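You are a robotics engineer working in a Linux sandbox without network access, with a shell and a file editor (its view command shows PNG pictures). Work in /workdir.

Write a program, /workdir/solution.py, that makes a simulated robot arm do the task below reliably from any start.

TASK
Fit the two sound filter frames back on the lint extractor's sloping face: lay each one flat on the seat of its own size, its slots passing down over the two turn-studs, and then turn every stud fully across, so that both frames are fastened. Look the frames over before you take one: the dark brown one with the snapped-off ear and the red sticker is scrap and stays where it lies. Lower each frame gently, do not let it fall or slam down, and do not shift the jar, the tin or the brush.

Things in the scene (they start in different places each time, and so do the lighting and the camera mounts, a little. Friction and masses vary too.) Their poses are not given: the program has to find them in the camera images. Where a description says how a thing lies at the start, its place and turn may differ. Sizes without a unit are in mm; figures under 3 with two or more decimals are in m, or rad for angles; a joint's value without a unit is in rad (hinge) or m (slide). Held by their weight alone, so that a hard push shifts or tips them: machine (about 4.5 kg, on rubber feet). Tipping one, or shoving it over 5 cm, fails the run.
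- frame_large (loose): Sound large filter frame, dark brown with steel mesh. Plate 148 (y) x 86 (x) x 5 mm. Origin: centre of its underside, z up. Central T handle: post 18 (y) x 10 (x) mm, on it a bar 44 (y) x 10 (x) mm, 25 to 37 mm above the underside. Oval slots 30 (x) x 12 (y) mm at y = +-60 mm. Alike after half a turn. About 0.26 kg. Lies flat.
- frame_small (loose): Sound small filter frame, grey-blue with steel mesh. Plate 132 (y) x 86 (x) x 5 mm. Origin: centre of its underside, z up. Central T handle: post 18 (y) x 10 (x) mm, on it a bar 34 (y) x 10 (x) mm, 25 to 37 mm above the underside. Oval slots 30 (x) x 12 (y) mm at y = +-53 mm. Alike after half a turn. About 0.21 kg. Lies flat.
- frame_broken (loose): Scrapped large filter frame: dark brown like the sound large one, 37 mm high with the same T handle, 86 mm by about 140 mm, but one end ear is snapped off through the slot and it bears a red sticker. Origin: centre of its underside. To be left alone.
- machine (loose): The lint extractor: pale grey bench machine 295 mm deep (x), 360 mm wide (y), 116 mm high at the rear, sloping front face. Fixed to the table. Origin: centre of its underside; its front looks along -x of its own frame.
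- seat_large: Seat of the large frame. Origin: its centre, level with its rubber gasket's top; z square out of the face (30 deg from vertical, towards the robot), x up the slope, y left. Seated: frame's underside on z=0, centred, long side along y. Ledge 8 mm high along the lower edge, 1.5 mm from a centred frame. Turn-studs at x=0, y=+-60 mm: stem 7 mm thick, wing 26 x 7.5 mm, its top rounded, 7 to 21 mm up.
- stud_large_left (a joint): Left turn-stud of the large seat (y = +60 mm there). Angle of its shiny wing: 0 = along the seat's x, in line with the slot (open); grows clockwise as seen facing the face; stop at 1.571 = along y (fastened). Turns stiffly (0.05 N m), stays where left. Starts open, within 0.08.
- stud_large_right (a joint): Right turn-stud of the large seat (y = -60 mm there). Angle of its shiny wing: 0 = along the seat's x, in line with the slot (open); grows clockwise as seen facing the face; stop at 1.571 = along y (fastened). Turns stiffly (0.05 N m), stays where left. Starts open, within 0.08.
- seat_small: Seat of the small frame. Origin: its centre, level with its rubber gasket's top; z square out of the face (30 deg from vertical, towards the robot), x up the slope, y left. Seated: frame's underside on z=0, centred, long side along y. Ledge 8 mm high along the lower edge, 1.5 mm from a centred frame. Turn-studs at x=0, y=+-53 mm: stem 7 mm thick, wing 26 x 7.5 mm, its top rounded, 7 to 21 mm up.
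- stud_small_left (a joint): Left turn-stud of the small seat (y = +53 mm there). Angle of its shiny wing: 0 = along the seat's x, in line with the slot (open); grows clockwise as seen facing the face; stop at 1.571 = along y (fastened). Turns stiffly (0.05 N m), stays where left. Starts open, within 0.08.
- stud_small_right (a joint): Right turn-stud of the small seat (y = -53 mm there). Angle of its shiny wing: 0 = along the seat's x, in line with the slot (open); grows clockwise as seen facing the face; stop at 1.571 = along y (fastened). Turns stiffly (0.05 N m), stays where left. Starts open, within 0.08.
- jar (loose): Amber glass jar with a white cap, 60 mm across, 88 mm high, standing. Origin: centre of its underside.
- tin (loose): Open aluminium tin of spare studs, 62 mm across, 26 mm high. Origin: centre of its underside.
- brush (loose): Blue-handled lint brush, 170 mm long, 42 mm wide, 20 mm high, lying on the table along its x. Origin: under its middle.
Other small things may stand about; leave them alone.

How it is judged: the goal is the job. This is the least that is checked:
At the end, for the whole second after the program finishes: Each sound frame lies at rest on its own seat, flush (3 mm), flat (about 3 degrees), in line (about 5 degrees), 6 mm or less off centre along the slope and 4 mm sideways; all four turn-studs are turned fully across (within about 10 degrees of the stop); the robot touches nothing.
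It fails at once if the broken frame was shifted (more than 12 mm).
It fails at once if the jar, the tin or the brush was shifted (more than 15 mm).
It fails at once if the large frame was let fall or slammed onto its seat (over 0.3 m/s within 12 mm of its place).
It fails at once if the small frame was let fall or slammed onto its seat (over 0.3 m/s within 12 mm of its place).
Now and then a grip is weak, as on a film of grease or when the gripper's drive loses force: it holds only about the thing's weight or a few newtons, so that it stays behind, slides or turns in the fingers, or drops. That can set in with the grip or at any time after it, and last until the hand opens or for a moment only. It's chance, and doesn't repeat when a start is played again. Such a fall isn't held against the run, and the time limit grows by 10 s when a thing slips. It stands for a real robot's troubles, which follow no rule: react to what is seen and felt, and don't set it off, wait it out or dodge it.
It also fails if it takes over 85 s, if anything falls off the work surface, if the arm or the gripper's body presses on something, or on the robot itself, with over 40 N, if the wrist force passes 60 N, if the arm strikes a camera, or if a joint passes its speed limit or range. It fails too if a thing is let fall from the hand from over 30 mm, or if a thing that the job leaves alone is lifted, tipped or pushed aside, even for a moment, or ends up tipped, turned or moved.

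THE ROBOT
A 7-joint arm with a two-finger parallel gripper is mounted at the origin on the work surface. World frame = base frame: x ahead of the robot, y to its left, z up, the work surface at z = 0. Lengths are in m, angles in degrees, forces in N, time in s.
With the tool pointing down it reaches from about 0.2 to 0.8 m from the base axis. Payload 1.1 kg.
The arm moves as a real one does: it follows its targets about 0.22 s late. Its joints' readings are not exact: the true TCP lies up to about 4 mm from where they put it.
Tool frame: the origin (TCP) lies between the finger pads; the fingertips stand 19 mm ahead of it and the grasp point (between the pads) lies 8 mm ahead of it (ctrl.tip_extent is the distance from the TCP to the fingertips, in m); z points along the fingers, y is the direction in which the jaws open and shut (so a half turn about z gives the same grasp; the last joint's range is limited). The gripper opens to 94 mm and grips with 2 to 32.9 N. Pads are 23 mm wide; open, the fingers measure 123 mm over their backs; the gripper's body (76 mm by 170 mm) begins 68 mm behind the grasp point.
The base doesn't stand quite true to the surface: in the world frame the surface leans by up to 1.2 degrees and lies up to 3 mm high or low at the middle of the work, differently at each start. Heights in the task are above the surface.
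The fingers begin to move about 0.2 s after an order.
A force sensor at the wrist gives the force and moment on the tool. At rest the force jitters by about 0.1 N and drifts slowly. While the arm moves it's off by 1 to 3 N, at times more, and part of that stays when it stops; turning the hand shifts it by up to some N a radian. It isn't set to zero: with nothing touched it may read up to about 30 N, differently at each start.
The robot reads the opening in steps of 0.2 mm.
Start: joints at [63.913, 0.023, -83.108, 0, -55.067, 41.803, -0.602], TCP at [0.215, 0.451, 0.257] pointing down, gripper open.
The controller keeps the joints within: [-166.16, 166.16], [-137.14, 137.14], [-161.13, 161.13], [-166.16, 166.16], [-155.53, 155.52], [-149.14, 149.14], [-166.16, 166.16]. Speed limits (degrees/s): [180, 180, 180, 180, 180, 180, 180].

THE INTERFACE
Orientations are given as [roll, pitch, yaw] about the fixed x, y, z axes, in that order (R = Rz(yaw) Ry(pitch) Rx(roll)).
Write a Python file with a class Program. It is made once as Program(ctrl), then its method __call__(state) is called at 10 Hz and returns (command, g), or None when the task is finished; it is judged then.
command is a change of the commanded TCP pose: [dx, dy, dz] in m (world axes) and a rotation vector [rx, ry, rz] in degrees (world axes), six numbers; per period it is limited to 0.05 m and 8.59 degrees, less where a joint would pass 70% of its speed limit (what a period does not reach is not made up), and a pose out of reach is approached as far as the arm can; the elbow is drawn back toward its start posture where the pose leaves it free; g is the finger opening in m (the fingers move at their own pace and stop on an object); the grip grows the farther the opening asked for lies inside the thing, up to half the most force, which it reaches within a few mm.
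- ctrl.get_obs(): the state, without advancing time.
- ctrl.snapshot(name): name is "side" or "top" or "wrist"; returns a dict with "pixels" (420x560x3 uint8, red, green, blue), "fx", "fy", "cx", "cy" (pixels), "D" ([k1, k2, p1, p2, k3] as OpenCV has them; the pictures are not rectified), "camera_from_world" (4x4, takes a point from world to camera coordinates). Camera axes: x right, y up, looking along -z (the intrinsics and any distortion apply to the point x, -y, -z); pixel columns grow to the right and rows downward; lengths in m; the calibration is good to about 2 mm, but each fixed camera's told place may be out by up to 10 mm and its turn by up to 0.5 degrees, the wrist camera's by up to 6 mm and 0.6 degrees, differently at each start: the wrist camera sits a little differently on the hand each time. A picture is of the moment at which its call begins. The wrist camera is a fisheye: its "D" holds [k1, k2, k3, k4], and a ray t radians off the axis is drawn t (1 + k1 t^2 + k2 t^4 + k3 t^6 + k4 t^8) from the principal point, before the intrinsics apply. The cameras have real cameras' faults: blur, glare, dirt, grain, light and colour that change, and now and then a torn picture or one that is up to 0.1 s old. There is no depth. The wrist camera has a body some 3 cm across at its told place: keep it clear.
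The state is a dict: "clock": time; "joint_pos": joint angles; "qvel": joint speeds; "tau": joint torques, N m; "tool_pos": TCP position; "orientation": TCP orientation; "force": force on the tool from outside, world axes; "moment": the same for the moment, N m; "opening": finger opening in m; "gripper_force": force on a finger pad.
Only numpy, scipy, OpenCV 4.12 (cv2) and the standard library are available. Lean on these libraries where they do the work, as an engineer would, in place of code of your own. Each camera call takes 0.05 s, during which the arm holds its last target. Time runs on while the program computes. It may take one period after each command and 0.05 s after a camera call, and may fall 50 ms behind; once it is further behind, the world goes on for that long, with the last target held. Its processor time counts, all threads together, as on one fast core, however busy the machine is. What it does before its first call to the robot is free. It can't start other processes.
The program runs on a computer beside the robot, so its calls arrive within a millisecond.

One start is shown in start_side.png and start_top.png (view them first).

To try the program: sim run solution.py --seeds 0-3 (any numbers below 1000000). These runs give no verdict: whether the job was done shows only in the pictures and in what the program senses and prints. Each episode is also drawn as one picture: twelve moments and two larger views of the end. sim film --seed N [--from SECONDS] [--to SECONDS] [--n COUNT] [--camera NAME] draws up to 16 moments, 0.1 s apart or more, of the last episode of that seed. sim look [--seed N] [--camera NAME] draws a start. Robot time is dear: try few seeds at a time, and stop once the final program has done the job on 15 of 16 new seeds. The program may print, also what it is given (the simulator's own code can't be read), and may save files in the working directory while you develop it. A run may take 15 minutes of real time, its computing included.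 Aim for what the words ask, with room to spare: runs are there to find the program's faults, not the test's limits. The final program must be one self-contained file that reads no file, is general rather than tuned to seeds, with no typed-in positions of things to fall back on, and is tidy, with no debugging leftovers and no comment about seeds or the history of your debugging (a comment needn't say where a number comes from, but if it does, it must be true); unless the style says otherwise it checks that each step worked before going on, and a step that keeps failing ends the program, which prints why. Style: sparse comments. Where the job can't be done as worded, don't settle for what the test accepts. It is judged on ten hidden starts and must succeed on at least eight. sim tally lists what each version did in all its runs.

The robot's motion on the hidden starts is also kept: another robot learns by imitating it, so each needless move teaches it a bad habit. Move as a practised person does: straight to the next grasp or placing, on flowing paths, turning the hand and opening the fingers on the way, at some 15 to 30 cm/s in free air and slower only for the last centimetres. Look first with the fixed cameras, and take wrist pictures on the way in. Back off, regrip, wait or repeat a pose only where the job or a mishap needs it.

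View /workdir/start_side.png

View /workdir/start_top.png

```bash
cd /workdir; ls -la; sim --help; sim run --help; sim look --help; sim film --help; nproc; python3 -c "import sys;print(sys.version)"; pip list 2>/dev/null
```

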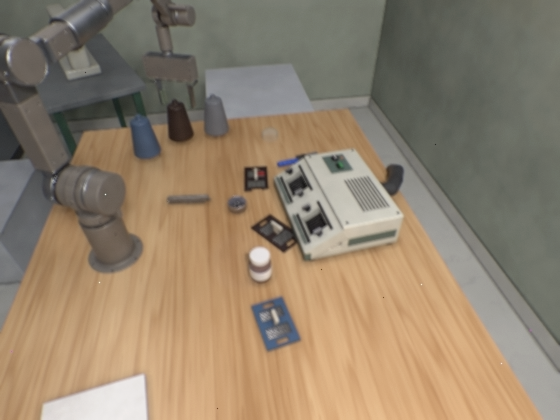

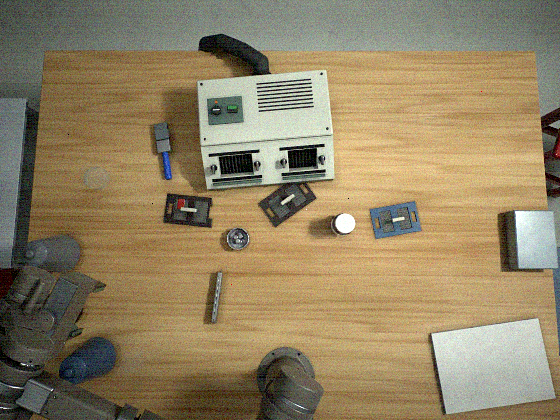

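```text
total 800
drwxr-xr-x  3 agent agent   4096 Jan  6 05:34 .
drwxr-xr-x 23 root  root    4096 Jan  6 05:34 ..
drwxr-xr-x  2 agent agent   4096 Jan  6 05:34 pics
-rw-r--r--  1 agent agent 270224 Jan  1  1970 start_side.png
-rw-r--r--  1 agent agent 534614 Jan  1  1970 start_top.png
usage: sim [-h] {run,look,film,tally} ...

positional arguments:
  {run,look,film,tally}

options:
  -h, --help            show this help message and exit
usage: sim run [-h] [--seeds SEEDS] [--film] program

positional arguments:
  program

options:
  -h, --help     show this help message and exit
  --seeds SEEDS
  --film
usage: sim look [-h] [--seed SEED] [--camera CAMERA]

options:
  -h, --help       show this help message and exit
  --seed SEED
  --camera CAMERA
usage: sim film [-h] [--seed SEED] [--from START] [--to STOP] [--n N]
                [--camera CAMERA]

options:
  -h, --help       show this help message and exit
  --seed SEED
  --from START
  --to STOP
  --n N
  --camera CAMERA
4
3.13.15 (main, Aug  5 2026, 12:25:43) [GCC 15.3.0]
```

```bash
cd /workdir; for s in 1 2 3; do sim look --seed $s; done; sim look --seed 1 --camera wrist; ls -la pics; python3 -c "import cv2,scipy,numpy;print(cv2.__version__,scipy.__version__,numpy.__version__)"; python3 -c "import matplotlib" ; sim tally
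```

```text
picture: /workdir/pics/look_1.png
picture: /workdir/pics/look_2.png
picture: /workdir/pics/look_3.png
picture: /workdir/pics/look_4.png
total 1188
drwxr-xr-x 2 agent agent   4096 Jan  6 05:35 .
drwxr-xr-x 3 agent agent   4096 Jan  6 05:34 ..
-rw-r--r-- 1 agent agent 284909 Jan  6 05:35 look_1.png
-rw-r--r-- 1 agent agent 277485 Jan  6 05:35 look_2.png
-rw-r--r-- 1 agent agent 291052 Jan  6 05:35 look_3.png
-rw-r--r-- 1 agent agent 344750 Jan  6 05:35 look_4.png
4.12.0 1.16.1 2.3.5
no runs yet
Traceback (most recent call last):
  File "<string>", line 1, in <module>
    import matplotlib
ModuleNotFoundError: No module named 'matplotlib'
```

```bash
cd /workdir; for s in 1 2 3 4 5 6; do sim look --seed $s --camera top; done; python3 -c "
import cv2,numpy as np
I=[cv2.imread(f'pics/look_{i}.png') for i in range(1,11)]
print([i.shape for i in I])
cv2.imwrite('m1.png',np.vstack([np.hstack(I[0:2]),np.hstack(I[2:4])]))
cv2.imwrite('m2.png',np.vstack([np.hstack(I[4:7]),np.hstack(I[7:10])]))
"
```

View /workdir/m1.png

View /workdir/m2.png

```text
picture: /workdir/pics/look_5.png
picture: /workdir/pics/look_6.png
picture: /workdir/pics/look_7.png
picture: /workdir/pics/look_8.png
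picture: /workdir/pics/look_9.png
picture: /workdir/pics/look_10.png
[(420, 560, 3), (420, 560, 3), (420, 560, 3), (420, 560, 3), (420, 560, 3), (420, 560, 3), (420, 560, 3), (420, 560, 3), (420, 560, 3), (420, 560, 3)]
```

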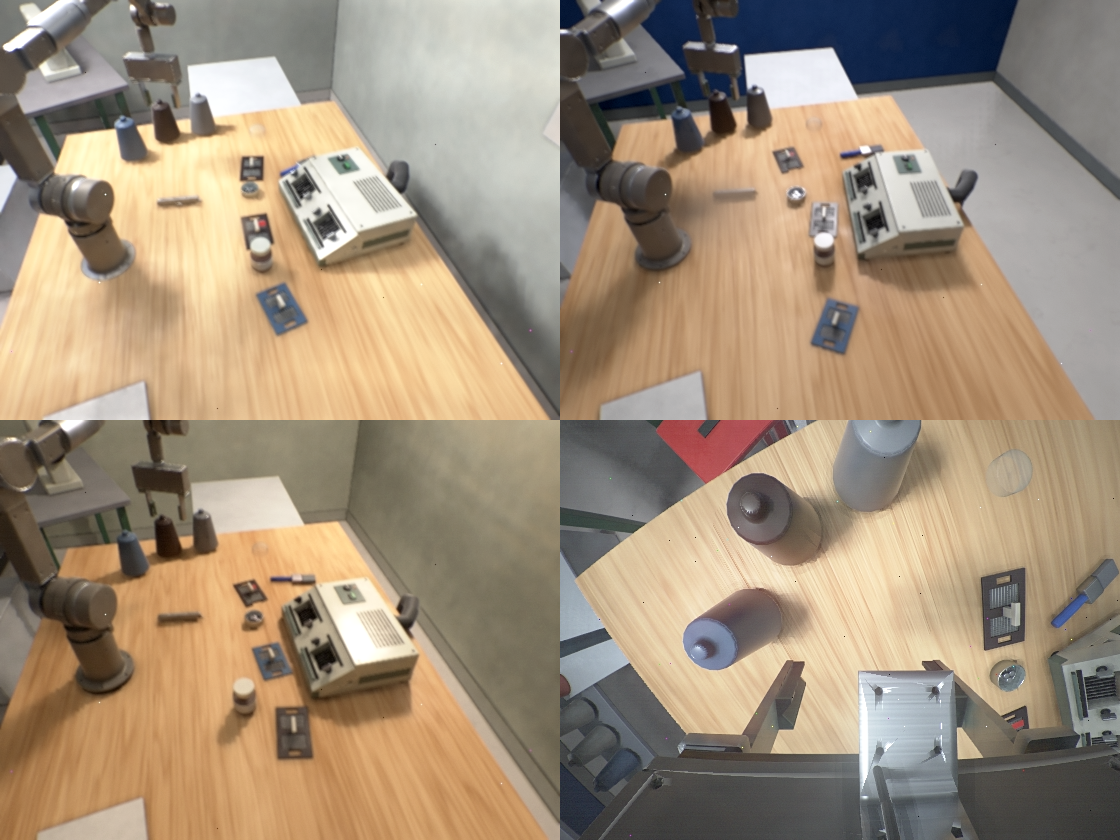

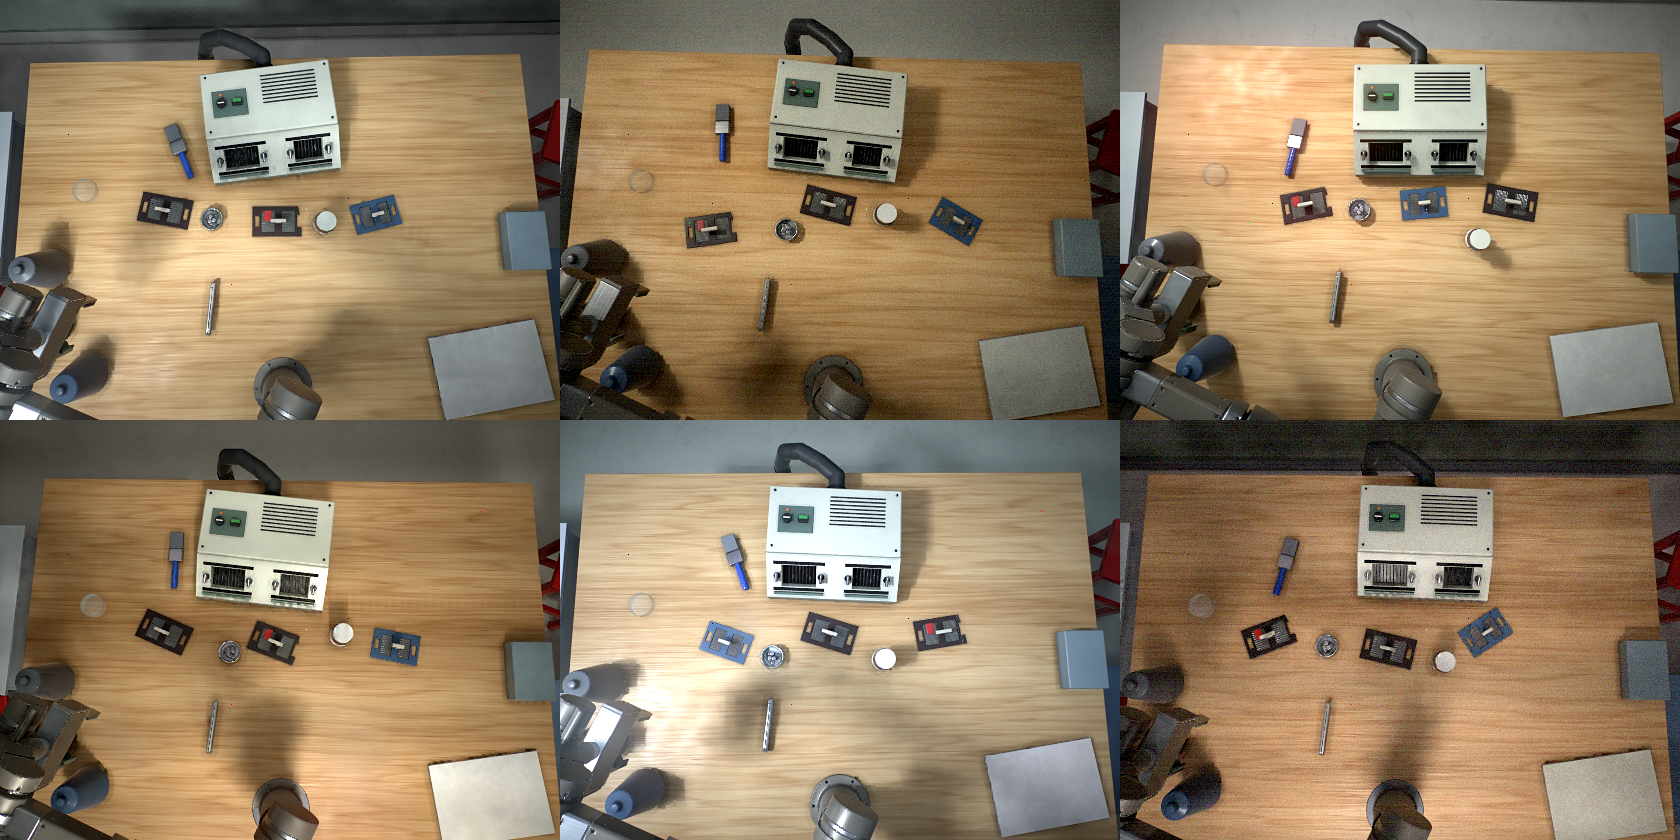

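```bash
cd /workdir; mkdir -p data; cat > probe0.py <<'E'
import pickle,numpy as np,os,time
class Program:
    def __init__(s,ctrl): s.c=ctrl
    def __call__(s,st):
        d={'st':st}
        for n in ('top','side','wrist'): d[n]=s.c.snapshot(n)
        d['top2']=s.c.snapshot('top')
        k=len([f for f in os.listdir('/workdir/data') if f.startswith('s0_')])
        pickle.dump(d,open(f'/workdir/data/s0_{k}_{os.getpid()}.pkl','wb'))
        np.set_printoptions(precision=4,suppress=True)
        print(st, s.c.tip_extent, [a for a in dir(s.c) if a[0]!='_'])
        for n in ('top','side','wrist'): print(n,{k:v for k,v in d[n].items() if k!='pixels'})
        return None
E
time sim run probe0.py --seeds 0-1; ls data pics
```

```text
seed 0: ran (1.5 s)
  peaks (forces smoothed over 0.04 s; joint_speed as a share of its limit): {'wrist_N': 0.02, 'joint_speed': 0.0}
  printed:
    {'clock': 0.0, 'joint_pos': array([ 63.9135,   0.0567, -83.1659,   0.0055, -55.0797,  41.8023,
            -0.6013]), 'qvel': array([-0.1231, -0.0469, -0.1065, -0.0094,  0.0799,  0.2066,  0.0484]), 'tau': array([ -0.0861, -16.0322,  20.5723,  -0.463 ,   1.3231,   0.0145,
             0.023 ]), 'tool_pos': array([0.2149, 0.451 , 0.2567]), 'orientation': array([ 179.9934,   -0.1044, -115.4846]), 'force': array([ 2.4178,  4.6563, -7.7999]), 'moment': array([ 0.2077, -0.027 ,  0.0471]), 'gripper_force': 0.0, 'opening': 0.094068} 0.019 ['PlanningError', 'get_obs', 'snapshot', 'tip_extent']
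    top {'fx': 428.39124999999996, 'fy': 428.39124999999996, 'cx': 276.79625000000004, 'cy': 189.97875, 'D': array([0., 0., 0., 0., 0.]), 'camera_from_world': array([[-0.0102, -0.9999, -0.0096,  0.004 ],
           [ 0.9886, -0.0115,  0.1503, -0.5346],
           [-0.1504, -0.0079,  0.9886, -1.1384],
           [ 0.    ,  0.    ,  0.    ,  1.    ]])}
    side {'fx': 379.93375, 'fy': 379.435, 'cx': 279.43, 'cy': 208.17, 'D': array([-0.0513,  0.063 , -0.0003,  0.0013, -0.0217]), 'camera_from_world': array([[ 0.9813, -0.1926,  0.0001, -0.5166],
           [ 0.1297,  0.6607,  0.7393, -0.1229],
           [-0.1425, -0.7255,  0.6733, -1.1121],
           [ 0.    ,  0.    ,  0.    ,  1.    ]])}
    wrist {'fx': 207.41875000000002, 'fy': 207.9, 'cx': 279.5, 'cy': 209.5, 'D': array([0.3497, 0.0012, 0.    , 0.    ]), 'camera_from_world': array([[ 0.9026, -0.4305,  0.0001,  0.0231],
           [ 0.4111,  0.862 , -0.2965, -0.4395],
           [ 0.1276,  0.2677,  0.955 , -0.5442],
           [ 0.    ,  0.    ,  0.    ,  1.    ]])}
seed 1: ran (1.5 s)
  peaks (forces smoothed over 0.04 s; joint_speed as a share of its limit): {'wrist_N': 0.01, 'joint_speed': 0.0}
  printed:
    {'clock': 0.0, 'joint_pos': array([ 63.9142,   0.0561, -83.1666,   0.0057, -55.0797,  41.8035,
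            -0.6017]), 'qvel': array([-0.1288, -0.0066,  0.1797,  0.1007,  0.024 ,  0.0953,  0.063 ]), 'tau': array([ -0.2795, -15.6196,  15.8308,  -0.462 ,   1.3968,  -0.0038,
             0.0227]), 'tool_pos': array([0.2149, 0.451 , 0.2567]), 'orientation': array([ 179.9932,   -0.1059, -115.4834]), 'force': array([ 0.696 , -4.4324, -2.0111]), 'moment': array([ 0.0048, -0.031 ,  0.0594]), 'gripper_force': 0.0, 'opening': 0.094068} 0.019 ['PlanningError', 'get_obs', 'snapshot', 'tip_extent']
    top {'fx': 428.39124999999996, 'fy': 428.39124999999996, 'cx': 276.79625000000004, 'cy': 189.97875, 'D': array([0., 0., 0., 0., 0.]), 'camera_from_world': array([[-0.0199, -0.9998, -0.0051,  0.029 ],
           [ 0.9895, -0.0204,  0.1433, -0.5261],
           [-0.1434, -0.0022,  0.9897, -1.1603],
           [ 0.    ,  0.    ,  0.    ,  1.    ]])}
    side {'fx': 379.93375, 'fy': 379.435, 'cx': 279.43, 'cy': 208.17, 'D': array([-0.0513,  0.063 , -0.0003,  0.0013, -0.0217]), 'camera_from_world': array([[ 0.9753, -0.2177, -0.0381, -0.5102],
           [ 0.1781,  0.6723,  0.7186, -0.15  ],
           [-0.1308, -0.7076,  0.6944, -1.1174],
           [ 0.    ,  0.    ,  0.    ,  1.    ]])}
    wrist {'fx': 207.41875000000002, 'fy': 207.9, 'cx': 279.5, 'cy': 209.5, 'D': array([0.3497, 0.0012, 0.    , 0.    ]), 'camera_from_world': array([[ 0.9026, -0.4305,  0.0001,  0.0231],
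           [ 0.4111,  0.862 , -0.2965, -0.4395],
           [ 0.1276,  0.2677,  0.955 , -0.5442],
           [ 0.    ,  0.    ,  0.    ,  1.    ]])}
2 run
data:
s0_0_1470.pkl
s0_1_1469.pkl

pics:
look_1.png
look_10.png
look_2.png
look_3.png
look_4.png
look_5.png
look_6.png
look_7.png
look_8.png
look_9.png

real	0m3.754s
user	0m0.025s
sys	0m0.008s
```

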